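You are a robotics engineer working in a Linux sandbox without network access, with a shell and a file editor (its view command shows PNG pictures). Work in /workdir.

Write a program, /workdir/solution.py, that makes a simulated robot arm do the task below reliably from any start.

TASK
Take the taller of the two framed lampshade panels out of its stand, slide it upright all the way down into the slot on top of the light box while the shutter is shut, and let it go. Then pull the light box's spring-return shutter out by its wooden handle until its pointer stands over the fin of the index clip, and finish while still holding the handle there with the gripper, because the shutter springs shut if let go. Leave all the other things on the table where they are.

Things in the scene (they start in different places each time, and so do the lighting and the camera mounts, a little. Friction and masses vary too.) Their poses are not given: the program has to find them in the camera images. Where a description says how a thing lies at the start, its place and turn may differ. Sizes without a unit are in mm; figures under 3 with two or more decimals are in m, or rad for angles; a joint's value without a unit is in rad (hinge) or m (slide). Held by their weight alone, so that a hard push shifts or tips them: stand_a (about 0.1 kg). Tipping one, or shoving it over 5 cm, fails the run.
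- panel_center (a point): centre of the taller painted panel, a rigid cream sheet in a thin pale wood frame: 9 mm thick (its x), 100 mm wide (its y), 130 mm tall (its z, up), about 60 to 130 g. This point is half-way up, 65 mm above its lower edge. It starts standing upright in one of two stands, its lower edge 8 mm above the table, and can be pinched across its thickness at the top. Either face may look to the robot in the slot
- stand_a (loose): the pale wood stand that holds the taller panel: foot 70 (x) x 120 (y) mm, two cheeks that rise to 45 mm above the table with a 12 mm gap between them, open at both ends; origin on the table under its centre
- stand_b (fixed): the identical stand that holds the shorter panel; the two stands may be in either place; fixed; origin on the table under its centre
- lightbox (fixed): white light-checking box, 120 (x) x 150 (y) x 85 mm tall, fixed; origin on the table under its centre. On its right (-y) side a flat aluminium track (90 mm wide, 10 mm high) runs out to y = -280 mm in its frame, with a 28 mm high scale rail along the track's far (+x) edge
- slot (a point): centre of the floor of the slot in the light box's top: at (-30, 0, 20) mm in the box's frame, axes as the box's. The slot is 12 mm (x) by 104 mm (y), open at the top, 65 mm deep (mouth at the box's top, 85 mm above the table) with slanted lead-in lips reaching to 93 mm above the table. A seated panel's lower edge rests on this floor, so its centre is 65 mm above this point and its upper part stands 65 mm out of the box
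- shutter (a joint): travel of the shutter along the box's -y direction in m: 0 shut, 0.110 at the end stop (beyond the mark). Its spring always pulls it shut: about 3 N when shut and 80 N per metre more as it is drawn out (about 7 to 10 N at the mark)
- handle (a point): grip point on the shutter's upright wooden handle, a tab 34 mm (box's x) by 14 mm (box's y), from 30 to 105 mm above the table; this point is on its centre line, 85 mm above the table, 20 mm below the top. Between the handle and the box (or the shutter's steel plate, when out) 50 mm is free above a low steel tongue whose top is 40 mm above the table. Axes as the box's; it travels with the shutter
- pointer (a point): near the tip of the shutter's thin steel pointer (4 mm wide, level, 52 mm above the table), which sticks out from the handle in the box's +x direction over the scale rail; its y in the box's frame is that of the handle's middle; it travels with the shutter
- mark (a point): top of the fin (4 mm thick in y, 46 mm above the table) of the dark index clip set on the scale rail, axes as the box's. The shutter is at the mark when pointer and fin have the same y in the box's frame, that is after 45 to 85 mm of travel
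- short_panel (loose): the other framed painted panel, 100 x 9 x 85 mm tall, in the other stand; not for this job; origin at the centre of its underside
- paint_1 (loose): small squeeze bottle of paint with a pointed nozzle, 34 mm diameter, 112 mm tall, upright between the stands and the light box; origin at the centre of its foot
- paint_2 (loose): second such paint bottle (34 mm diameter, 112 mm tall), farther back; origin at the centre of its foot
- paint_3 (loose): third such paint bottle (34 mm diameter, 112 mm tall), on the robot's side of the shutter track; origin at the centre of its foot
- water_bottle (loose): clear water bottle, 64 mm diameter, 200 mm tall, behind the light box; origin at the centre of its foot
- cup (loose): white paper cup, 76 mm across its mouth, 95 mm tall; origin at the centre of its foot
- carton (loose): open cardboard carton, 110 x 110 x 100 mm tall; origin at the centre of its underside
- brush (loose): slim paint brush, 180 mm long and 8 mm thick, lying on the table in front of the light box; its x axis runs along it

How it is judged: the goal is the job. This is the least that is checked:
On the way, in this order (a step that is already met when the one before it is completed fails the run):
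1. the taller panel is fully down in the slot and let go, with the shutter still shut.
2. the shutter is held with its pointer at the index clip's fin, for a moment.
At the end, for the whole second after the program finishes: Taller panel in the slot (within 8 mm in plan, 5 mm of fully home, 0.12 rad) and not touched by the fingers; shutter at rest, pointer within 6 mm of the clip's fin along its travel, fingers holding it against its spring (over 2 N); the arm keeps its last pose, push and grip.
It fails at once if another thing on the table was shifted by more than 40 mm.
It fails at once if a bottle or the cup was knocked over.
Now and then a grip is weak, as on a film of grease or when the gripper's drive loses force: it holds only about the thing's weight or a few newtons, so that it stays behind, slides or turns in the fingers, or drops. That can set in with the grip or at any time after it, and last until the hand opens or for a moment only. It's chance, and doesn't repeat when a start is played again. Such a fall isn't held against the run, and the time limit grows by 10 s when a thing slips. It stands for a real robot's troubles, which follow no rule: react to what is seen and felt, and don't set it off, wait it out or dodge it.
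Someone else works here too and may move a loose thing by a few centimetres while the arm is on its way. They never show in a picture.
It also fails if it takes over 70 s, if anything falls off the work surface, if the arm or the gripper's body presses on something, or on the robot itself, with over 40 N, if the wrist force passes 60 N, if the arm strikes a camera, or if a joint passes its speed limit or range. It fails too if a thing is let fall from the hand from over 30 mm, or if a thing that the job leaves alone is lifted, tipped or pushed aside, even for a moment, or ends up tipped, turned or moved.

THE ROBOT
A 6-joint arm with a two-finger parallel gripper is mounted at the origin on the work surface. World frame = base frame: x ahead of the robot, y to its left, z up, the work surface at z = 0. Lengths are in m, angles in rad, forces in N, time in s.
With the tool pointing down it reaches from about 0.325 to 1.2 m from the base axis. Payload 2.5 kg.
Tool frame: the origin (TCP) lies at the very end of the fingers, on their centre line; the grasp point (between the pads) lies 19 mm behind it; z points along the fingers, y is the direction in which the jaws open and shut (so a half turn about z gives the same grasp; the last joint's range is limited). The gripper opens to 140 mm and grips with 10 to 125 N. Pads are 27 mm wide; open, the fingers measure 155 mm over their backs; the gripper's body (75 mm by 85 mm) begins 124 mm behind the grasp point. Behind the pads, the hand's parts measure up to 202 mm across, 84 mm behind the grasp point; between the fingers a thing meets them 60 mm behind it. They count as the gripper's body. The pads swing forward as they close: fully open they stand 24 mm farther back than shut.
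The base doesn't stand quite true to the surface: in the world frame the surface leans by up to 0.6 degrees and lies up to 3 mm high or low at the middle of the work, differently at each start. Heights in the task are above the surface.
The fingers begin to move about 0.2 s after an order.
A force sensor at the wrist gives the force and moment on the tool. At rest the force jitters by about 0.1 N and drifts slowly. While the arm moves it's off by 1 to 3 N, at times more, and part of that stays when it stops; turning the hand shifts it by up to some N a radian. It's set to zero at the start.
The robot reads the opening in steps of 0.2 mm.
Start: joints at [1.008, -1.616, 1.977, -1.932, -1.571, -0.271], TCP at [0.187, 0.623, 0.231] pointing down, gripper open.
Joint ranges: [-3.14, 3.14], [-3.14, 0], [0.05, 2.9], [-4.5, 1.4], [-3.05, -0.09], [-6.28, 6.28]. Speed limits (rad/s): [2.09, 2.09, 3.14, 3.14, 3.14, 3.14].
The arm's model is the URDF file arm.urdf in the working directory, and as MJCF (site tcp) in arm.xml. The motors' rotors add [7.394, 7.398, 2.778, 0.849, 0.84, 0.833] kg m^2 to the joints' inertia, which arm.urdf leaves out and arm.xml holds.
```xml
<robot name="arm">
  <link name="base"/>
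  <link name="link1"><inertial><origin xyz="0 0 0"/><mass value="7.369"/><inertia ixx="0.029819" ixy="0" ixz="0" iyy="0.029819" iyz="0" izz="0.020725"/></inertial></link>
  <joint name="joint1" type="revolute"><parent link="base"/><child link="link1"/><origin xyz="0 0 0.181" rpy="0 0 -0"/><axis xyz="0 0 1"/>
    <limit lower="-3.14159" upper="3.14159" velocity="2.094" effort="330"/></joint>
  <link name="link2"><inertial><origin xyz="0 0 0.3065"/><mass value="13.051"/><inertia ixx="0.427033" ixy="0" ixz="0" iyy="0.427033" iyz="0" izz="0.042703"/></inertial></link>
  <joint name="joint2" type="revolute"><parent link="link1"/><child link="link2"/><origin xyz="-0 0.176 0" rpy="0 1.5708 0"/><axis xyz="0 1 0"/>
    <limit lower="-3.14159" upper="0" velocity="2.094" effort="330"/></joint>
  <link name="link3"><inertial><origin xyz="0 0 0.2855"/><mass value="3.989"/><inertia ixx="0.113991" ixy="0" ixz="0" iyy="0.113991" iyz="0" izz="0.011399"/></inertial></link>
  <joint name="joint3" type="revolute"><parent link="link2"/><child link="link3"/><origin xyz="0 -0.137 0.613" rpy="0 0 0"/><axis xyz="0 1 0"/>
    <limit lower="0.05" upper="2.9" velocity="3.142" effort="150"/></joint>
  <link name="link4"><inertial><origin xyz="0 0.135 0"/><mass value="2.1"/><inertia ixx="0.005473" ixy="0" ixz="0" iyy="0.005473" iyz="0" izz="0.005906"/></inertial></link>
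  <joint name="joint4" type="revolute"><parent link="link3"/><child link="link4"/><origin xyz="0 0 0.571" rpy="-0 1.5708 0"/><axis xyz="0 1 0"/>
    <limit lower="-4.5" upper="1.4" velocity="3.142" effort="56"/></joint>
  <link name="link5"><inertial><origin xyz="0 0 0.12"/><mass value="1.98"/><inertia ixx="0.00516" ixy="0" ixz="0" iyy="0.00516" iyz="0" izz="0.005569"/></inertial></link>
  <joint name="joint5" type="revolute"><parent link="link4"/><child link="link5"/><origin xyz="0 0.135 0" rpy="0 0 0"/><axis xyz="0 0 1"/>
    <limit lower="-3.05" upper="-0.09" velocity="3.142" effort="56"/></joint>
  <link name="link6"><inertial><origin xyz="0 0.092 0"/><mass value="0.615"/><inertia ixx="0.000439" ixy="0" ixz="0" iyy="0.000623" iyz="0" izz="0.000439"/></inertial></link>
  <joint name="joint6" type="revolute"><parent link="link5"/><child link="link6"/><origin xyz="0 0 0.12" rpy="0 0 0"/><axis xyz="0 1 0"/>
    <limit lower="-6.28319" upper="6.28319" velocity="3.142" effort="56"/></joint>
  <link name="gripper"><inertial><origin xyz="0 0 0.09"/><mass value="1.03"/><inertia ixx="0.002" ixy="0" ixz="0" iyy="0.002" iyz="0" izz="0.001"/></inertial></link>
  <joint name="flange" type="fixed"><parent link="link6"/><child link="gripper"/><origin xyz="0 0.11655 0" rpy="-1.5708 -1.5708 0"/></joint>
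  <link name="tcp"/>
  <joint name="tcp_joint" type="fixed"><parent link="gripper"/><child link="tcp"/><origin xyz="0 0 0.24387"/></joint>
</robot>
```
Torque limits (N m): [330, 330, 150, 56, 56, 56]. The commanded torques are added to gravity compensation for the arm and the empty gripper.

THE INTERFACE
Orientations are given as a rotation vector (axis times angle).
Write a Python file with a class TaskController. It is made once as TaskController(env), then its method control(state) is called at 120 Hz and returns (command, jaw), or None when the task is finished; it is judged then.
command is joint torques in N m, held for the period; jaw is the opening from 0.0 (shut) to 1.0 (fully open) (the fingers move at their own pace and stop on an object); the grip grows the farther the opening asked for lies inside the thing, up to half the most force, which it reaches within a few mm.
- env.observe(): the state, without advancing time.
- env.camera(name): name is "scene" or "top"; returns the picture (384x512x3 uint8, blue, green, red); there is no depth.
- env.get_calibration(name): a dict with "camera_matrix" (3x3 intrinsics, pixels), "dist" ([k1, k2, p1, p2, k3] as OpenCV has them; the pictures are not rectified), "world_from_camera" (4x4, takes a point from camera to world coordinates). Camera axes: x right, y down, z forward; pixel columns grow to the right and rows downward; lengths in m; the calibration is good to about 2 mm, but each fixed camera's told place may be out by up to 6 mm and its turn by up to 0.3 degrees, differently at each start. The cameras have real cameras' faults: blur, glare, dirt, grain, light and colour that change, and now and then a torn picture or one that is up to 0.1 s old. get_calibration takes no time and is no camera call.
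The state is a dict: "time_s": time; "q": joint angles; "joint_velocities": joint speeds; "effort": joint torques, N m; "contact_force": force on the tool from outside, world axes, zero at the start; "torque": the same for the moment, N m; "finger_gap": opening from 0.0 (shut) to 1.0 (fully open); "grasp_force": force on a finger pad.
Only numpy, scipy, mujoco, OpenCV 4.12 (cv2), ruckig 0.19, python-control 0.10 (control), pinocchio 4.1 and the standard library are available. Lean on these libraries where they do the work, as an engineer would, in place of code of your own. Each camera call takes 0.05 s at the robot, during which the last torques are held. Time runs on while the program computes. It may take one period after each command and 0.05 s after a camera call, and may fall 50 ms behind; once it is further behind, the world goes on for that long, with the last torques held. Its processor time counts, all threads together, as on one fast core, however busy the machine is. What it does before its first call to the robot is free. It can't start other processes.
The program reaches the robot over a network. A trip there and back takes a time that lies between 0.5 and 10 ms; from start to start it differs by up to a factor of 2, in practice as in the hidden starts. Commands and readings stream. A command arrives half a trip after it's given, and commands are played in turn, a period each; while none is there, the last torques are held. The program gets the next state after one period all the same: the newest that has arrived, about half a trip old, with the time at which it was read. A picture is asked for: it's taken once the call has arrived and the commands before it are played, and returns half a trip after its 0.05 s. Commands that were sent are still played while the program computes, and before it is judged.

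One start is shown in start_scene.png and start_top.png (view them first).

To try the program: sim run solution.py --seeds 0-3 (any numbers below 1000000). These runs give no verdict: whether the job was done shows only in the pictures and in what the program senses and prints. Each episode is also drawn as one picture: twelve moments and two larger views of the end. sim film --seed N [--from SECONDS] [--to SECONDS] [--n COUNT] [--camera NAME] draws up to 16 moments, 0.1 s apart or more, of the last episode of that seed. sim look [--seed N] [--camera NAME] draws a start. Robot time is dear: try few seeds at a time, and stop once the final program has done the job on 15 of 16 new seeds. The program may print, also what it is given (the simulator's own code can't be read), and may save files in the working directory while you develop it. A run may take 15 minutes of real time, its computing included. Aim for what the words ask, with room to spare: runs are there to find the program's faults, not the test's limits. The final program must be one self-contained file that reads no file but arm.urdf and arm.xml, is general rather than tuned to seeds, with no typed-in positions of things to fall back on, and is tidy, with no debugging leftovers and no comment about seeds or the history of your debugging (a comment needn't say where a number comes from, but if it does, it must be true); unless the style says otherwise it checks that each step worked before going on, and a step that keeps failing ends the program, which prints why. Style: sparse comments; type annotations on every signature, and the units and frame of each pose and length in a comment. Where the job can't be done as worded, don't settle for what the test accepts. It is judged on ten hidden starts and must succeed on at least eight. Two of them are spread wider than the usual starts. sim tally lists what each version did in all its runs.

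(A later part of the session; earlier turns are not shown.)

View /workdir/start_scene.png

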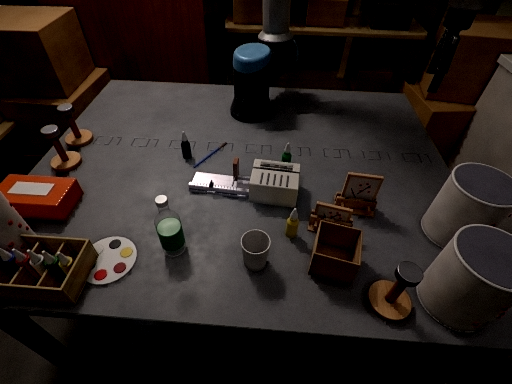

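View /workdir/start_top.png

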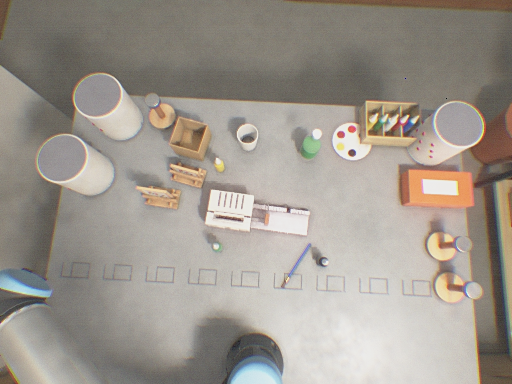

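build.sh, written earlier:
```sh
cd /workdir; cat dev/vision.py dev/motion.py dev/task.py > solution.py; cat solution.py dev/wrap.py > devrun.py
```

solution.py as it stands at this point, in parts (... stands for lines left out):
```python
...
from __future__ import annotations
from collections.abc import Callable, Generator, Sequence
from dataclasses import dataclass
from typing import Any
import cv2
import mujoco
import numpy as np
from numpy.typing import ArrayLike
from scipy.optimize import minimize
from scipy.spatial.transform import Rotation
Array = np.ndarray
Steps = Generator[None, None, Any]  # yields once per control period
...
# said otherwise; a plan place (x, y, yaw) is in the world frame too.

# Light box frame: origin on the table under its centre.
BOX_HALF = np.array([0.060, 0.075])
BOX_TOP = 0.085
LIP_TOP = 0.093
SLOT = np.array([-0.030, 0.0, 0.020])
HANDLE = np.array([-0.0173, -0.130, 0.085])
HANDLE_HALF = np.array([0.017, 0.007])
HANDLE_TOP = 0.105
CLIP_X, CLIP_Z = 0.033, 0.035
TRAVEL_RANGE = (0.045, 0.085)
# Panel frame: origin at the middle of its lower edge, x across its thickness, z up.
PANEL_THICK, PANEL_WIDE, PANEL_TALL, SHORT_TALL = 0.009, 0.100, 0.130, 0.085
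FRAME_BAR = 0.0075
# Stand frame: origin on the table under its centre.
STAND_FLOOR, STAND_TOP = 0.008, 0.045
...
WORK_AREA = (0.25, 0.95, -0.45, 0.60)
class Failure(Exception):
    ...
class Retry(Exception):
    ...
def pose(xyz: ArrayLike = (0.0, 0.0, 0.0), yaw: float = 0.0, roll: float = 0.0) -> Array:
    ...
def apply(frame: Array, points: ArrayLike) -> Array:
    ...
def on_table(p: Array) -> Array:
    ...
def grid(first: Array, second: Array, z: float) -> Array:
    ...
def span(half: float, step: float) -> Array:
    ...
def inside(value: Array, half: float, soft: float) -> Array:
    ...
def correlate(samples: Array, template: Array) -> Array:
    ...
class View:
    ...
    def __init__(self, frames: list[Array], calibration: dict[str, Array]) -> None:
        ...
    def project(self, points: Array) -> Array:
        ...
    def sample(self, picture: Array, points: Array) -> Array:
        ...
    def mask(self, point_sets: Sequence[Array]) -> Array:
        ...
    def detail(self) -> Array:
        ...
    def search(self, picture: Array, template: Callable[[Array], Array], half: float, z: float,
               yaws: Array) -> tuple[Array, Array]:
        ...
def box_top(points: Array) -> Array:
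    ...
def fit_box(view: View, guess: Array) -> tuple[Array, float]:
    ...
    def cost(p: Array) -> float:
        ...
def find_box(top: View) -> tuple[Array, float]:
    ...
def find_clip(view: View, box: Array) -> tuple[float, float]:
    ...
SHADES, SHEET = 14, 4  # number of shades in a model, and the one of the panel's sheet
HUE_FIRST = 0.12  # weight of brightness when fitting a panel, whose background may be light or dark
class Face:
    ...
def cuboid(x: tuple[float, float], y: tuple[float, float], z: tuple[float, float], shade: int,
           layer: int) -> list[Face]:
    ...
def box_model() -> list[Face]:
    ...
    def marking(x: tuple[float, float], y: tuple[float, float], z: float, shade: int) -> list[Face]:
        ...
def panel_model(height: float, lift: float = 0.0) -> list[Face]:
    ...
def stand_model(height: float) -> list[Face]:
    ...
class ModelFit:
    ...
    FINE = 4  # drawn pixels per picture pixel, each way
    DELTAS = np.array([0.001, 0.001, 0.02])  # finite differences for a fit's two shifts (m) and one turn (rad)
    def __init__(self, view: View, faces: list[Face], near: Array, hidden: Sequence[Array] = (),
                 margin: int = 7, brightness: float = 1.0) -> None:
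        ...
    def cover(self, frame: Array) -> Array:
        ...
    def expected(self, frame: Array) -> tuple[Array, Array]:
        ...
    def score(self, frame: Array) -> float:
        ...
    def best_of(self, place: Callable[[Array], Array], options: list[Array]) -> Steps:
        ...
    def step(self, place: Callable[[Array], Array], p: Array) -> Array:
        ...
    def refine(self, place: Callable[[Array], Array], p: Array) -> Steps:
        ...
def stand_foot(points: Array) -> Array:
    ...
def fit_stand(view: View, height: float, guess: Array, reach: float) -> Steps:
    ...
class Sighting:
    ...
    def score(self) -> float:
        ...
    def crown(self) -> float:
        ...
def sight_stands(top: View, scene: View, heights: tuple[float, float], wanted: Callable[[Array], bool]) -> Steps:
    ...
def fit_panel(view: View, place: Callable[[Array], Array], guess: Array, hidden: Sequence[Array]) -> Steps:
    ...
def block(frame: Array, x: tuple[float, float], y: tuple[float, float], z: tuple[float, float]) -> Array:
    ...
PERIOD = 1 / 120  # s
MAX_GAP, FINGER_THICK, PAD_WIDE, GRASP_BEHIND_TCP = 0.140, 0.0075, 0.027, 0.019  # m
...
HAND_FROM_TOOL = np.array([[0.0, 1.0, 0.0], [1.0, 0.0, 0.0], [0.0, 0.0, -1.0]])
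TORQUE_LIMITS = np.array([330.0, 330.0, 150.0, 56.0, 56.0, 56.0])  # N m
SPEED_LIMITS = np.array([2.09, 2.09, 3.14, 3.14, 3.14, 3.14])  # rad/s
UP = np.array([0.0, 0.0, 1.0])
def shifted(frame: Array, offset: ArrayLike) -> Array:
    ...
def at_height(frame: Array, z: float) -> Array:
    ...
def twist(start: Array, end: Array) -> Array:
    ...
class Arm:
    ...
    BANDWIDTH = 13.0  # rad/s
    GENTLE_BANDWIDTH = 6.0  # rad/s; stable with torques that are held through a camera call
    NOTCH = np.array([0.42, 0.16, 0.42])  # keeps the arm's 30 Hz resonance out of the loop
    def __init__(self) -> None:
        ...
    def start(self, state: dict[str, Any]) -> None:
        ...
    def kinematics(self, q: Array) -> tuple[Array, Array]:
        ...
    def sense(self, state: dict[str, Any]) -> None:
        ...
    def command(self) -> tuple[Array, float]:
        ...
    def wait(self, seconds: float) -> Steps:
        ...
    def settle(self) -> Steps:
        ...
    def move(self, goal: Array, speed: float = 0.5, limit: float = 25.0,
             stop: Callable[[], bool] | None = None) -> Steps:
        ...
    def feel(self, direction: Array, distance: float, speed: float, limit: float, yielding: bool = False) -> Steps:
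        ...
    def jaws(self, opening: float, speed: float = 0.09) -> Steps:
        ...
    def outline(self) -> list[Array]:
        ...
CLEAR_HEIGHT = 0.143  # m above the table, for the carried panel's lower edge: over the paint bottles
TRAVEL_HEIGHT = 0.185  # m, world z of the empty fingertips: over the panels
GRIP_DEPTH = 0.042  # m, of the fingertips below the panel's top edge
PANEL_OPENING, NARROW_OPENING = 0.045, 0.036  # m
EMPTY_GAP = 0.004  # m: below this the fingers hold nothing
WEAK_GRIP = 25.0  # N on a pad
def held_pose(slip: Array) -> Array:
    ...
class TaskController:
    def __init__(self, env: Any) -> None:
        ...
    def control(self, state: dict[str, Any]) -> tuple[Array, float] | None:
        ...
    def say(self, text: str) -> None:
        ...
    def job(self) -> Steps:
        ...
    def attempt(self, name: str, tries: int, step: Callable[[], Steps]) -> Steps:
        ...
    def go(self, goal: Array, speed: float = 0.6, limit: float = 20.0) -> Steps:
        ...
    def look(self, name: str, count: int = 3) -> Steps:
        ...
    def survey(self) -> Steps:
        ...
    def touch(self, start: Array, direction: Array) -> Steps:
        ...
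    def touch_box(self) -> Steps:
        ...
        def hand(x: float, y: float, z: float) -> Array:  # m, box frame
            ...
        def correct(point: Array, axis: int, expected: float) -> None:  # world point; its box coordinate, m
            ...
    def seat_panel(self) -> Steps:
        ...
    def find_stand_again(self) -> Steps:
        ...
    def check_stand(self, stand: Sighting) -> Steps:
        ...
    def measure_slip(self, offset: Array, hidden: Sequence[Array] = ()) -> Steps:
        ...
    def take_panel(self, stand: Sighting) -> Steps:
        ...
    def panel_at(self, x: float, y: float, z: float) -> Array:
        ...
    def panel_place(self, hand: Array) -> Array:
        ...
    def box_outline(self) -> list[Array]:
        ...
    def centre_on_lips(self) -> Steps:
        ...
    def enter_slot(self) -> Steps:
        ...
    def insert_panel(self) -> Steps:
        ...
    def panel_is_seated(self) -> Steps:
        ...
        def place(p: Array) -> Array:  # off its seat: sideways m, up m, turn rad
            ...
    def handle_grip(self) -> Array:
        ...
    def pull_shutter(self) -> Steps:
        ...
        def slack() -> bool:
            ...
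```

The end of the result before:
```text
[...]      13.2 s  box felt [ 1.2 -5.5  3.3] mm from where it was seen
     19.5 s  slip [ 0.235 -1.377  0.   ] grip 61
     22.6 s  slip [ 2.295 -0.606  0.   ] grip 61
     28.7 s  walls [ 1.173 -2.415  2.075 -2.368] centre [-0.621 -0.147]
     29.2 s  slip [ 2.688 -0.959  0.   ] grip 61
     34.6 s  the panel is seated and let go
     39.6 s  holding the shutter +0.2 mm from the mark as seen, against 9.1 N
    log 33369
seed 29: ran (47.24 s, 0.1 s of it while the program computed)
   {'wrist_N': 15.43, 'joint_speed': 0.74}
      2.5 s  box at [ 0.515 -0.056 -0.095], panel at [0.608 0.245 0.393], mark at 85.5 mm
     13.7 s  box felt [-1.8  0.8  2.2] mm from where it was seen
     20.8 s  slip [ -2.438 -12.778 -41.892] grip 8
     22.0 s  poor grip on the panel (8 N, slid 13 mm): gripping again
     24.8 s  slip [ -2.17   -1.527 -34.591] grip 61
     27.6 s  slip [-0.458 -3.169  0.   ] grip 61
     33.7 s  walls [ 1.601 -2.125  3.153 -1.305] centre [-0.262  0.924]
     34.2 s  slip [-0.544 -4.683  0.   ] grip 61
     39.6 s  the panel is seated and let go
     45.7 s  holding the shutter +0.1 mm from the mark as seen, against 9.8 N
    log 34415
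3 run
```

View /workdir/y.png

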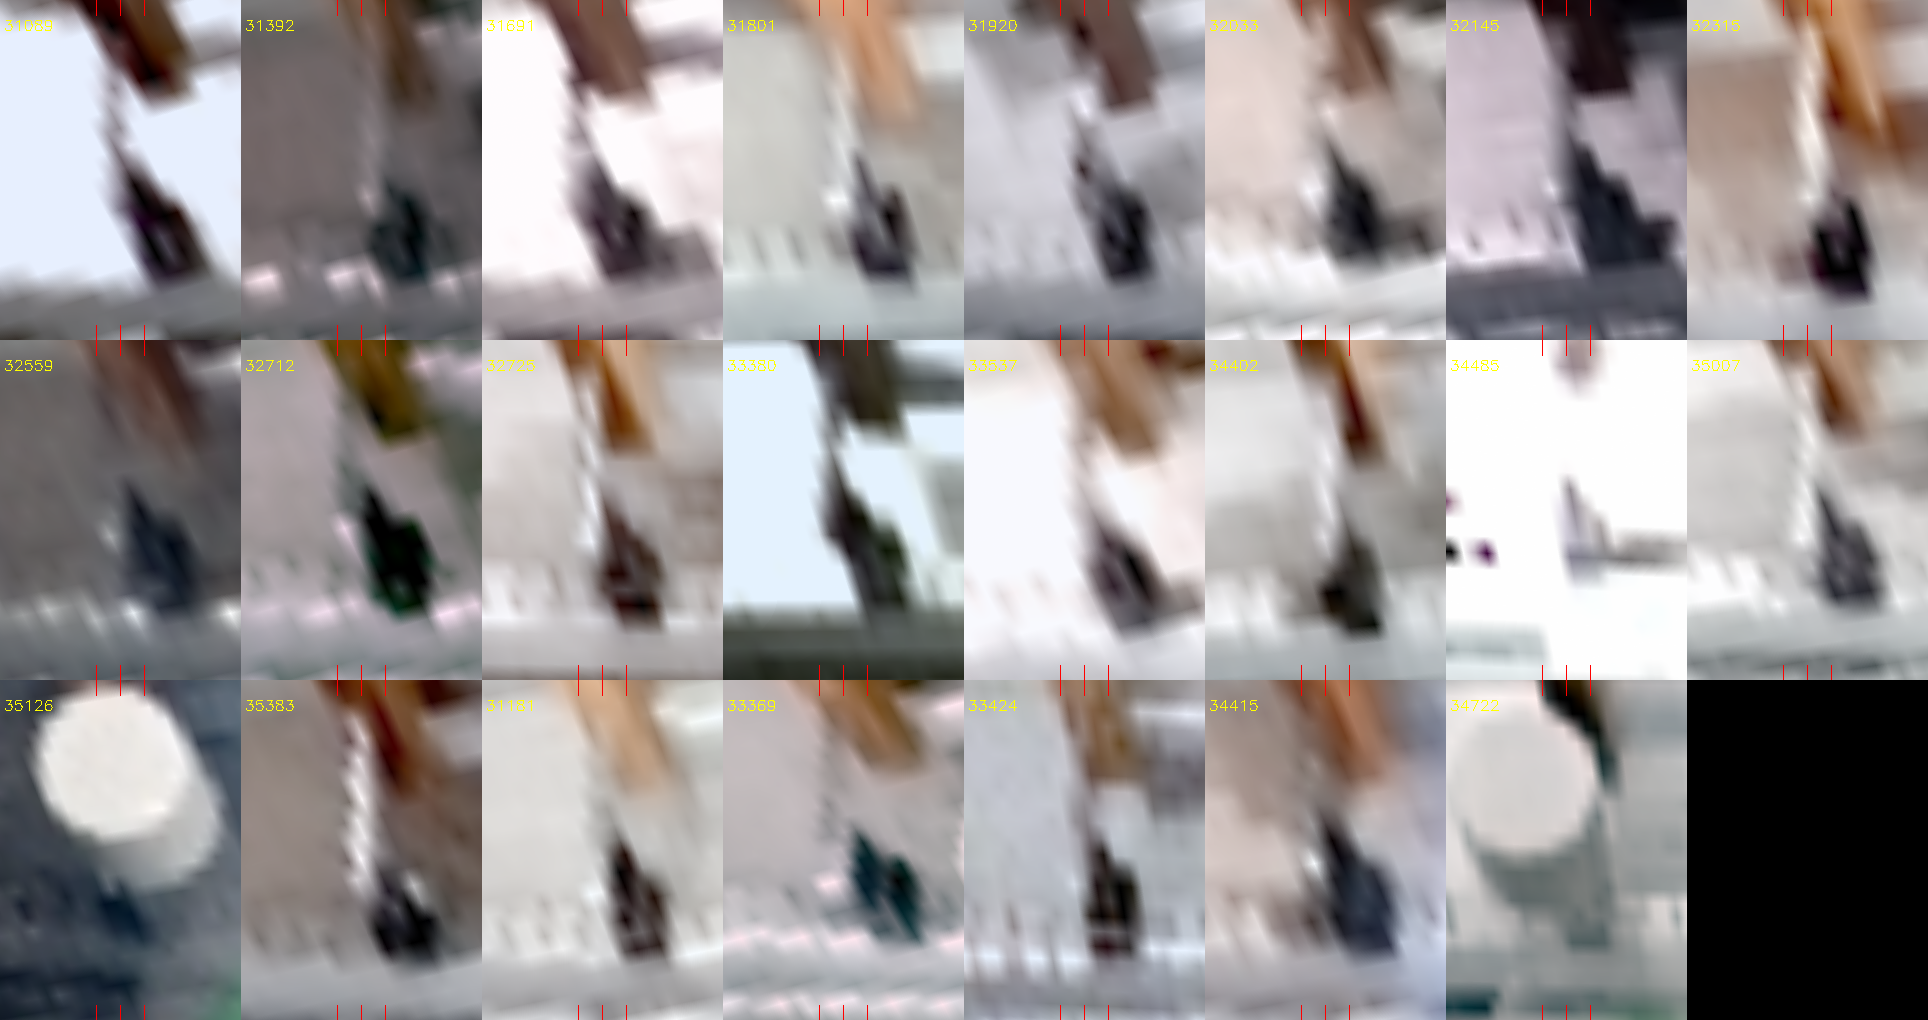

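```bash
cd /workdir; sed -i 's/\[-0.0173, -0.130/[-0.017, -0.130/; s/CLIP_X, CLIP_Z = 0.033, 0.035/CLIP_X, CLIP_Z = 0.033, 0.038/' dev/vision.py; sh dev/build.sh; awk 'length>120{print FILENAME": "FNR}' solution.py; wc -l solution.py; sed -n 1,520p solution.py
```

```text
908 solution.py
"""Seat the taller lampshade panel in the light box, then hold the shutter at the index clip.

The cameras find the things, a few touches of the fixed box tie them to the robot's frame,
and the job runs as a generator that is advanced once per control period.
"""
from __future__ import annotations

from collections.abc import Callable, Generator, Sequence
from dataclasses import dataclass
from typing import Any

import cv2
import mujoco
import numpy as np
from numpy.typing import ArrayLike
from scipy.optimize import minimize
from scipy.spatial.transform import Rotation

Array = np.ndarray
Steps = Generator[None, None, Any]  # yields once per control period

# Lengths are in m, angles in rad, forces in N. A pose is a 4x4 matrix, world from object unless
# said otherwise; a plan place (x, y, yaw) is in the world frame too.

# Light box frame: origin on the table under its centre.
BOX_HALF = np.array([0.060, 0.075])
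BOX_TOP = 0.085
LIP_TOP = 0.093
SLOT = np.array([-0.030, 0.0, 0.020])
HANDLE = np.array([-0.017, -0.130, 0.085])
HANDLE_HALF = np.array([0.017, 0.007])
HANDLE_TOP = 0.105
CLIP_X, CLIP_Z = 0.033, 0.038
TRAVEL_RANGE = (0.045, 0.085)
# Panel frame: origin at the middle of its lower edge, x across its thickness, z up.
PANEL_THICK, PANEL_WIDE, PANEL_TALL, SHORT_TALL = 0.009, 0.100, 0.130, 0.085
FRAME_BAR = 0.0075
# Stand frame: origin on the table under its centre.
STAND_FLOOR, STAND_TOP = 0.008, 0.045
# Part of the table that is searched: world x from, x to, y from, y to.
WORK_AREA = (0.25, 0.95, -0.45, 0.60)


class Failure(Exception):
    """The job cannot go on."""


class Retry(Exception):
    """A step did not work and can be tried again."""


def pose(xyz: ArrayLike = (0.0, 0.0, 0.0), yaw: float = 0.0, roll: float = 0.0) -> Array:
    """Pose at xyz (m), turned about z, then about its own x (rad)."""
    out = np.eye(4)
    out[:3, :3] = Rotation.from_euler("ZX", [yaw, roll]).as_matrix()
    out[:3, 3] = xyz
    return out


def apply(frame: Array, points: ArrayLike) -> Array:
    return np.asarray(points) @ frame[:3, :3].T + frame[:3, 3]


def on_table(p: Array) -> Array:
    """Pose for p = (world x, world y, yaw)."""
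    return pose((p[0], p[1], 0.0), p[2])


def grid(first: Array, second: Array, z: float) -> Array:
    x, y = np.meshgrid(first, second, indexing="ij")
    return np.stack([x, y, np.full_like(x, z)], axis=-1)


def span(half: float, step: float) -> Array:
    return np.arange(-round(half / step), round(half / step) + 1) * step


def inside(value: Array, half: float, soft: float) -> Array:
    """1 for |value| < half and 0 beyond, with an edge that is `soft` wide."""
    return np.clip((half - np.abs(value)) / soft + 0.5, 0.0, 1.0)


def correlate(samples: Array, template: Array) -> Array:
    """Normalised correlation along the last axis."""
    a = samples - samples.mean(axis=-1, keepdims=True)
    b = template - template.mean()
    return a @ b / (np.linalg.norm(a, axis=-1) * np.linalg.norm(b) + 1e-9)


class View:
    """A white-balanced picture with its calibration; points are in the world frame, m."""

    def __init__(self, frames: list[Array], calibration: dict[str, Array]) -> None:
        self.matrix = np.asarray(calibration["camera_matrix"])
        self.frame = np.array(calibration["world_from_camera"])
        picture = np.median(np.array(frames), axis=0).astype(np.float32)
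        if np.any(calibration["dist"]):
            picture = cv2.undistort(picture, self.matrix, np.asarray(calibration["dist"]))
        x0, x1, y0, y1 = WORK_AREA
        table = self.sample(picture, grid(np.arange(x0, x1, 0.02), np.arange(y0, y1, 0.02), 0.0))
        table = table.reshape(-1, 3) + 1.0
        tint = np.median(table / table.mean(axis=1, keepdims=True), axis=0)
        self.colour = (picture / (tint * np.median(table))).astype(np.float32)
        blue, self.grey, red = cv2.split(self.colour)
        self.wood = np.clip((red - blue) / (red + blue + 0.1), 0.0, 0.55)
        self.tone = np.sqrt(self.colour + 0.02)

    def project(self, points: Array) -> Array:
        p = (points - self.frame[:3, 3]) @ (self.frame[:3, :3] @ self.matrix.T)
        return p[..., :2] / p[..., 2:]

    def sample(self, picture: Array, points: Array) -> Array:
        """Values of a picture at an (n, m, 3) array of points."""
        pixels = self.project(points).astype(np.float32)
        return cv2.remap(picture, pixels, None, cv2.INTER_LINEAR, borderMode=cv2.BORDER_REPLICATE)

    def mask(self, point_sets: Sequence[Array]) -> Array:
        """The pixels covered by the sets' convex hulls."""
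        covered = np.zeros(self.grey.shape, np.uint8)
        for points in point_sets:
            cv2.fillConvexPoly(covered, cv2.convexHull(np.int32(self.project(points) + 0.5)), 1)
        return covered > 0

    def detail(self) -> Array:
        """The picture without grain and without broad light and shade."""
        return cv2.GaussianBlur(self.tone, (0, 0), 0.7) - cv2.GaussianBlur(self.tone, (0, 0), 2.0)

    def search(self, picture: Array, template: Callable[[Array], Array], half: float, z: float,
               yaws: Array) -> tuple[Array, Array]:
        """Best score, and the (x, y, yaw) giving it, of a level template at height z all over the work area."""
        step = 0.004
        x0, x1, y0, y1 = WORK_AREA
        plane = grid(np.arange(x0 - half, x1 + half, step), np.arange(y0 - half, y1 + half, step), z)
        flat = self.sample(picture, plane)
        patch = grid(span(half, step), span(half, step), 0.0)
        scores = np.array([cv2.matchTemplate(flat, template(apply(pose(yaw=-a), patch)).astype(np.float32),
                                             cv2.TM_CCOEFF_NORMED) for a in yaws])
        edge = len(patch) // 2
        places = plane[edge:-edge, edge:-edge].copy()
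        places[..., 2] = yaws[scores.argmax(axis=0)]
        return scores.max(axis=0), places


def box_top(points: Array) -> Array:
    """Brightness of the light box's top at points of its frame: five vents, the slot and a groove."""
    x, y, soft = points[..., 0], points[..., 1], 0.005
    vents = inside(x - 0.030, 0.025, soft) * inside(y, 0.045, soft) * inside((y + 0.01) % 0.02 - 0.01, 0.002, soft)
    slot = inside(x - SLOT[0], 0.006, soft) * inside(y, 0.052, soft)
    groove = inside(x + 0.016, 0.0015, soft) * (1.0 - inside(y, 0.052, soft))
    return 0.4 + inside(x, BOX_HALF[0], soft) * inside(y, BOX_HALF[1], soft) * (0.6 - 0.7 * (vents + slot + groove))


def fit_box(view: View, guess: Array) -> tuple[Array, float]:
    """The box's (x, y, yaw) as one camera has it, near a guess, and the match's score."""
    patch = grid(span(0.068, 0.002), span(0.082, 0.002), BOX_TOP)
    template = box_top(patch).ravel()

    def cost(p: Array) -> float:
        return -float(correlate(view.sample(view.grey, apply(on_table(p), patch)).ravel(), template))

    start = min((guess + (x, y, 0.0) for x in span(0.024, 0.004) for y in span(0.012, 0.004)), key=cost)
    simplex = np.vstack([start, start + np.diag([0.002, 0.002, 0.02])])
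    best = minimize(cost, start, method="Nelder-Mead", options={"initial_simplex": simplex, "xatol": 2e-4})
    return best.x, -best.fun


def find_box(top: View) -> tuple[Array, float]:
    scores, places = top.search(top.grey, box_top, 0.084, BOX_TOP, span(0.8, 0.08))
    return fit_box(top, places[np.unravel_index(scores.argmax(), scores.shape)])


def find_clip(view: View, box: Array) -> tuple[float, float]:
    """Shutter travel (m) that brings the pointer to the dark clip on the rail, and the match's score."""
    travels = np.arange(TRAVEL_RANGE[0] - 0.01, TRAVEL_RANGE[1] + 0.01, 0.00025)
    along = span(0.016, 0.001)
    patch = grid(CLIP_X + span(0.004, 0.002), HANDLE[1] + along, CLIP_Z)
    points = patch.reshape(1, -1, 3) - travels[:, None, None] * (0.0, 1.0, 0.0)
    profiles = view.sample(view.grey, apply(box, points)).reshape(len(travels), -1, len(along)).mean(axis=1)
    template = -inside(along, 0.006, 0.005)
    best = int(np.argmax(np.log(profiles + 0.05) @ (template - template.mean())))
    return float(travels[best]), float(correlate(profiles[best], template))


SHADES, SHEET = 14, 4  # number of shades in a model, and the one of the panel's sheet
HUE_FIRST = 0.12  # weight of brightness when fitting a panel, whose background may be light or dark


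@dataclass
class Face:
    corners: Array  # (4, 3), m, object frame
    normal: Array
    shade: int  # faces with the same number look alike; 0 is the background
    rank: tuple[int, float]  # layer from the table up, and x of the part's middle: they fix the drawing order


def cuboid(x: tuple[float, float], y: tuple[float, float], z: tuple[float, float], shade: int,
           layer: int) -> list[Face]:
    """The six faces of a block (m, object frame), which take the shades `shade` to `shade` + 2."""
    bounds, faces = np.array([x, y, z]), []
    for axis in range(3):
        for side in (0, 1):
            ends = np.roll([(side, 0, 0), (side, 1, 0), (side, 1, 1), (side, 0, 1)], axis, axis=1)
            faces.append(Face(bounds[np.arange(3), ends], np.eye(3)[axis] * (2 * side - 1), shade + axis,
                              (layer, sum(x) / 2)))
    return faces


def box_model() -> list[Face]:
    """The light box with its vents, groove, lips and slot, in its own frame."""

    def marking(x: tuple[float, float], y: tuple[float, float], z: float, shade: int) -> list[Face]:
        return cuboid(x, y, (0.0, z), shade, 1)[5:]

    faces = cuboid((-BOX_HALF[0], BOX_HALF[0]), (-BOX_HALF[1], BOX_HALF[1]), (0.0, BOX_TOP), 1, 0)
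    for y in span(0.04, 0.02):
        faces += marking((0.005, 0.055), (y - 0.002, y + 0.002), BOX_TOP, 3)
    faces += marking((-0.0175, -0.0145), (-BOX_HALF[1], BOX_HALF[1]), BOX_TOP, 4)
    for x, z, shade in (((-0.046, -0.036), 0.089, 5), ((-0.036, -0.024), BOX_TOP, 6), ((-0.024, -0.014), 0.089, 7)):
        faces += marking(x, (-0.052, 0.052), z, shade)
    return faces


def panel_model(height: float, lift: float = 0.0) -> list[Face]:
    """A panel of this height (m) in the panel frame, raised by lift (m)."""
    x, y, bar = PANEL_THICK / 2, PANEL_WIDE / 2, FRAME_BAR
    sheet = cuboid((-x, x), (bar - y, y - bar), (lift + bar, lift + height - bar), SHEET, 1)[:2]
    return cuboid((-x, x), (-y, y), (lift, lift + height), 1, 1) + sheet


def stand_model(height: float) -> list[Face]:
    """A stand holding a panel of this height (m), in the stand frame."""
    faces = cuboid((-0.035, 0.035), (-0.06, 0.06), (0.0, STAND_FLOOR), 5, 0) + panel_model(height, STAND_FLOOR)
    for side in (-1, 1):
        faces += cuboid(sorted((side * 0.006, side * 0.014)), (-0.06, 0.06), (STAND_FLOOR, STAND_TOP), 8, 1)
        for y in ((-0.045, -0.035), (0.035, 0.045)):
            faces += cuboid(sorted((side * 0.014, side * 0.030)), y, (STAND_FLOOR, 0.026), 11, 1)
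    return faces


class ModelFit:
    """Draws a block model into a window of a view and moves it until drawing and picture agree."""

    FINE = 4  # drawn pixels per picture pixel, each way
    DELTAS = np.array([0.001, 0.001, 0.02])  # finite differences for a fit's two shifts (m) and one turn (rad)

    def __init__(self, view: View, faces: list[Face], near: Array, hidden: Sequence[Array] = (),
                 margin: int = 7, brightness: float = 1.0) -> None:
        """near: the model's rough pose. hidden: world point sets whose hulls block the view.
        margin: pixels around the model. brightness: weight of light and shade against that of hue."""
        self.view = view
        eye = apply(np.linalg.inv(near), view.frame[:3, 3])
        seen = [f for f in faces if f.normal @ (eye - f.corners[0]) > 0]
        seen.sort(key=lambda f: (f.rank[0], -abs(f.rank[1] - eye[0])))
        self.corners = np.array([f.corners for f in seen])
        self.shades = [f.shade for f in seen]
        pixels = view.project(apply(near, self.corners)).reshape(-1, 2)
        limit = np.array(view.grey.shape[::-1])
        self.origin = np.clip(pixels.min(axis=0).astype(int) - margin, 0, limit - 8)
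        end = np.clip(pixels.max(axis=0).astype(int) + margin + 1, self.origin + 8, limit)
        window = np.s_[self.origin[1]:end[1], self.origin[0]:end[0]]
        tone = view.tone[window]
        self.colour = tone - (1.0 - brightness) * tone.mean(axis=-1, keepdims=True)
        self.wood = tone @ (-1.0, 0.5, 0.5)
        self.size = self.wood.shape
        self.visible = ~view.mask(hidden)[window]
        cells = np.arange(self.wood.size).reshape(self.size) * SHADES
        self.cells = cells.repeat(self.FINE, axis=0).repeat(self.FINE, axis=1)

    def cover(self, frame: Array) -> Array:
        """Share of each pixel that each shade fills, (rows, columns, SHADES)."""
        pixels = (self.view.project(apply(frame, self.corners)) - self.origin + 0.5) * self.FINE - 0.5
        labels = np.zeros(self.cells.shape, np.uint8)
        for polygon, shade in zip(np.int32(np.round(pixels * 16)), self.shades):
            cv2.fillConvexPoly(labels, polygon, shade, shift=4)
        counts = np.bincount((self.cells + labels).ravel(), minlength=self.wood.size * SHADES)
        return cv2.GaussianBlur(counts.reshape(*self.size, SHADES).astype(np.float32) / self.FINE**2, (5, 5), 0.6)

    def expected(self, frame: Array) -> tuple[Array, Array]:
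        """How wood-coloured each pixel should be, and the mask of the pixels on or next to the model."""
        cover = self.cover(frame)
        near = (cv2.erode(cover[..., 0], np.ones((7, 7))) < 0.5) & self.visible
        return 1.0 - cover[..., 0] - 0.65 * cover[..., SHEET], near

    def score(self, frame: Array) -> float:
        wood, near = self.expected(frame)
        return float(correlate(self.wood[near], wood[near])) if near.sum() > 50 else 0.0

    def best_of(self, place: Callable[[Array], Array], options: list[Array]) -> Steps:
        scores = []
        for p in options:
            scores.append(self.score(place(p)))
            if len(scores) % 5 == 0:
                yield
        return options[int(np.argmax(scores))]

    def step(self, place: Callable[[Array], Array], p: Array) -> Array:
        """One robust Gauss-Newton step on the parameters p of the pose place(p)."""
        cover = self.cover(place(p))
        clear = ((cover[..., 0] > 0.97) & self.visible).astype(np.float32)[..., None]
        sums = cv2.GaussianBlur(np.concatenate([self.colour * clear, clear], axis=-1), (0, 0), 1.5)
        used = (cover[..., 0] < 0.995) & self.visible
        behind = ((sums[..., :3] + 1e-5) / (sums[..., 3:] + 1e-5))[used]
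        shares = cover[used][:, 1:].astype(float)
        target = self.colour[used] - cover[used][:, :1] * behind
        slopes = [(self.cover(place(p + d)) - self.cover(place(p - d)))[used] / 2 for d in np.diag(self.DELTAS)]
        weights = np.ones((len(target), 1))
        for _ in range(2):
            normal = shares.T @ (weights * shares) + 0.01 * np.eye(SHADES - 1)
            colours = np.linalg.solve(normal, shares.T @ (weights * target) + 0.01 * target.mean(axis=0))
            errors = target - shares @ colours
            size = np.linalg.norm(errors, axis=1, keepdims=True)
            weights = 1.0 / (1.0 + (size / (2.5 * np.median(size) + 1e-6))**2)
        jacobian = np.stack([(s[:, 1:] @ colours + s[:, :1] * behind) * np.sqrt(weights) for s in slopes], axis=-1)
        change = np.linalg.lstsq(jacobian.reshape(-1, len(p)), (errors * np.sqrt(weights)).ravel(), rcond=1e-3)[0]
        return p + np.clip(change, -3.0, 3.0) * self.DELTAS

    def refine(self, place: Callable[[Array], Array], p: Array) -> Steps:
        for _ in range(14):
            last, p = p, self.step(place, p)
            yield
            if np.all(np.abs(p - last) < 0.06 * self.DELTAS):
                break
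        return p


def stand_foot(points: Array) -> Array:
    """1 on a stand's foot and 0 around it, at points of its frame."""
    return inside(points[..., 0], 0.035, 0.006) * inside(points[..., 1], 0.060, 0.006)


def fit_stand(view: View, height: float, guess: Array, reach: float) -> Steps:
    """(x, y, yaw) and score of a stand holding a panel of this height (m), within reach (m) of a guess."""
    fit = ModelFit(view, stand_model(height), on_table(guess))
    p = guess
    for axis in np.eye(3)[:2]:
        p = yield from fit.best_of(on_table, [p + s * axis for s in span(reach, 0.003)])
    p = yield from fit.refine(on_table, p)
    return p, fit.score(on_table(p))


@dataclass
class Sighting:
    """A stand as (x, y, yaw) in each camera, and how well the model matched there."""
    top: Array
    scene: Array
    top_score: float
    scene_score: float
    view: View  # the scene picture it was made from

    @property
    def score(self) -> float:
        return self.top_score + self.scene_score

    @property
    def crown(self) -> float:
        """How well the scene picture shows the part of the taller panel that the shorter one lacks."""
        frame = on_table(self.scene)
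        lower = block(frame, (-0.006, 0.006), (-0.08, 0.08), (-0.03, STAND_FLOOR + SHORT_TALL + 0.005))
        fit = ModelFit(self.view, panel_model(PANEL_TALL, STAND_FLOOR), frame, [lower])
        return max(fit.score(frame @ pose((x, 0.0, 0.0))) for x in span(0.003, 0.003))


def sight_stands(top: View, scene: View, heights: tuple[float, float], wanted: Callable[[Array], bool]) -> Steps:
    """For each wanted (x, y, yaw) that looks like a stand, its Sightings with panels of both heights."""
    scores, places = top.search(top.wood, stand_foot, 0.08, 0.025, span(1.0, 0.1))
    found = []
    while len(found) < 4 and scores.max() > 0.5:
        guess = places[np.unravel_index(scores.argmax(), scores.shape)]
        scores[np.linalg.norm(places[..., :2] - guess[:2], axis=-1) < 0.06] = 0.0
        if not wanted(guess):
            continue
        sightings = []
        for height in heights:
            p_top, top_score = yield from fit_stand(top, height, guess, 0.009)
            p_scene, scene_score = p_top, 0.0
            if top_score > 0.45:
                p_scene, scene_score = yield from fit_stand(scene, height, p_top, 0.006)
            sightings.append(Sighting(p_top, p_scene, top_score, scene_score, scene))
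        found.append(sightings)
    return found


def fit_panel(view: View, place: Callable[[Array], Array], guess: Array, hidden: Sequence[Array]) -> Steps:
    """The taller panel's slip (sideways m, up m, turn rad) in the pose place(slip), and the match's score."""
    fit = ModelFit(view, panel_model(PANEL_TALL), place(guess), hidden, brightness=HUE_FIRST)
    slip = yield from fit.refine(place, guess)
    score = fit.score(place(slip))
    if score > 0.55 and np.all(np.abs(slip - guess) < 6 * fit.DELTAS):
        return slip, score
    fit = ModelFit(view, panel_model(PANEL_TALL), place(guess), hidden, margin=20, brightness=HUE_FIRST)
    options = [np.array([guess[0], up, turn]) for up in span(0.04, 0.005) for turn in span(0.48, 0.08)]
    wide = yield from fit.best_of(place, options)
    wide = yield from fit.best_of(place, [wide + (side, 0.0, 0.0) for side in span(0.016, 0.004)])
    wide = yield from fit.refine(place, wide)
    wide_score = fit.score(place(wide))
    return (wide, wide_score) if wide_score > score + 0.08 else (slip, score)


def block(frame: Array, x: tuple[float, float], y: tuple[float, float], z: tuple[float, float]) -> Array:
    """World corners of a block given in a frame, m."""
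    return apply(frame, [(a, b, c) for a in x for b in y for c in z])


PERIOD = 1 / 120  # s
MAX_GAP, FINGER_THICK, PAD_WIDE, GRASP_BEHIND_TCP = 0.140, 0.0075, 0.027, 0.019  # m
# Hand frame: origin at the TCP, x the way the jaws move, z from the fingertips to the wrist.
HAND_FROM_TOOL = np.array([[0.0, 1.0, 0.0], [1.0, 0.0, 0.0], [0.0, 0.0, -1.0]])
TORQUE_LIMITS = np.array([330.0, 330.0, 150.0, 56.0, 56.0, 56.0])  # N m
SPEED_LIMITS = np.array([2.09, 2.09, 3.14, 3.14, 3.14, 3.14])  # rad/s
UP = np.array([0.0, 0.0, 1.0])


def shifted(frame: Array, offset: ArrayLike) -> Array:
    """The pose moved by an offset in world axes, m."""
    return pose(offset) @ frame


def at_height(frame: Array, z: float) -> Array:
    """The pose moved to a world height, m."""
    return shifted(frame, (z - frame[2, 3]) * UP)


def twist(start: Array, end: Array) -> Array:
    """Translation (m) and rotation vector (rad) from one pose to another, world axes."""
    turn = Rotation.from_matrix(end[:3, :3] @ start[:3, :3].T).as_rotvec()
    return np.concatenate([end[:3, 3] - start[:3, 3], turn])


class Arm:
    """Computed-torque servo that makes the hand follow `target`, and the motions built on it."""

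    BANDWIDTH = 13.0  # rad/s
    GENTLE_BANDWIDTH = 6.0  # rad/s; stable with torques that are held through a camera call
    NOTCH = np.array([0.42, 0.16, 0.42])  # keeps the arm's 30 Hz resonance out of the loop

    def __init__(self) -> None:
        self.model = mujoco.MjModel.from_xml_path("arm.xml")
        self.model.opt.gravity[:] = 0.0
        self.model.opt.disableflags |= mujoco.mjtDisableBit.mjDSBL_CONSTRAINT
        self.data = mujoco.MjData(self.model)
        self.opening = MAX_GAP  # m, as ordered
        self.integral = np.zeros(6)
        self.recent = np.zeros((3, 6))
        self.gentle = False
        self.pull_axis: Array | None = None  # world direction; if set, only the error along it is integrated
        self.pull = np.zeros(3)  # N, world axes
        self.force = np.zeros(3)  # N, world axes, smoothed
        self.state: dict[str, Any] = {}
        self.q_ref, self.v_ref = np.zeros(6), np.zeros(6)
        self.target, self.hand = np.eye(4), np.eye(4)  # wanted and measured hand pose
        self.time, self.gap, self.grip = 0.0, MAX_GAP, 0.0  # s, m, N on a pad

    def start(self, state: dict[str, Any]) -> None:
        self.q_ref = np.array(state["q"])
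        self.target = self.kinematics(self.q_ref)[0]

    def kinematics(self, q: Array) -> tuple[Array, Array]:
        """Hand pose in the world and its Jacobian."""
        self.data.qpos[:] = q
        mujoco.mj_kinematics(self.model, self.data)
        mujoco.mj_comPos(self.model, self.data)
        jacobian, hand = np.zeros((6, 6)), np.eye(4)
        mujoco.mj_jacSite(self.model, self.data, jacobian[:3], jacobian[3:], 0)
        hand[:3, :3] = self.data.site_xmat[0].reshape(3, 3) @ HAND_FROM_TOOL
        hand[:3, 3] = self.data.site_xpos[0]
        return hand, jacobian

    def sense(self, state: dict[str, Any]) -> None:
        self.state = state
        self.time = float(state["time_s"])
        self.gap = float(state["finger_gap"]) * MAX_GAP
        self.grip = float(state["grasp_force"])
        self.hand = self.kinematics(state["q"])[0]
        self.force = self.force + 0.4 * (state["contact_force"] - self.force)

    def command(self) -> tuple[Array, float]:
        hand, jacobian = self.kinematics(self.q_ref)
        step = np.linalg.solve(jacobian.T @ jacobian + 1e-6 * np.eye(6), jacobian.T @ twist(hand, self.target))
        v_ref = step / PERIOD / max(1.0, np.abs(step / SPEED_LIMITS).max() / PERIOD / 0.9)
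        a_ref = np.clip((v_ref - self.v_ref) / PERIOD, -12.0, 12.0)
        error = self.q_ref - 2 * self.v_ref * PERIOD - self.state["q"]
        w = self.GENTLE_BANDWIDTH if self.gentle else self.BANDWIDTH
        if self.pull_axis is None:
            self.integral = np.clip(self.integral + 0.25 * w**3 * error * PERIOD, -8.0, 8.0)
            self.pull = np.zeros(3)
        else:
            lag = self.pull_axis @ jacobian[:3] @ error
            self.pull = self.pull + 5000.0 * lag * PERIOD * self.pull_axis
            self.pull = self.pull / max(1.0, np.linalg.norm(self.pull) / 20.0)
        damping = 1.7 * w * (self.v_ref - self.state["joint_velocities"])
        self.data.qvel[:] = v_ref
        self.data.qacc[:] = a_ref + w**2 * error + damping + self.integral
        mujoco.mj_inverse(self.model, self.data)
        self.recent = np.vstack([self.recent[1:], self.data.qfrc_inverse + self.pull @ jacobian[:3]])
        torque = self.recent[-1] if self.gentle else self.NOTCH @ self.recent
        self.q_ref, self.v_ref = self.q_ref + v_ref * PERIOD, v_ref
        return np.clip(torque, -TORQUE_LIMITS, TORQUE_LIMITS), self.opening / MAX_GAP

    def wait(self, seconds: float) -> Steps:
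        for _ in range(round(seconds / PERIOD)):
            yield

    def settle(self) -> Steps:
        yield from self.wait(0.1)
        for _ in range(round(0.8 / PERIOD)):
            off = np.linalg.norm(self.hand[:3, 3] - self.target[:3, 3])
            if off < 0.0004 and np.abs(self.state["joint_velocities"]).max() < 0.006:
                return
            yield

    def move(self, goal: Array, speed: float = 0.5, limit: float = 25.0,
             stop: Callable[[], bool] | None = None) -> Steps:
        """Straight move to a hand pose (peak speed in m/s). False if a force over limit (N) or stop() ended it."""
        start, rest = self.target, self.force
        path = twist(start, goal)
        length, angle = np.linalg.norm(path[:3]), np.linalg.norm(path[3:])
        sweep = abs(np.arctan2(goal[1, 3], goal[0, 3]) - np.arctan2(start[1, 3], start[0, 3]))
        seconds = max(1.875 * length / speed, np.sqrt(5.8 * length / 1.2), 1.875 * angle / 1.6,
                      np.sqrt(5.8 * angle / 5.0), 1.875 * sweep / 1.2, 0.25)
        count, done, rate = round(seconds / PERIOD), 0.0, 1.0
```

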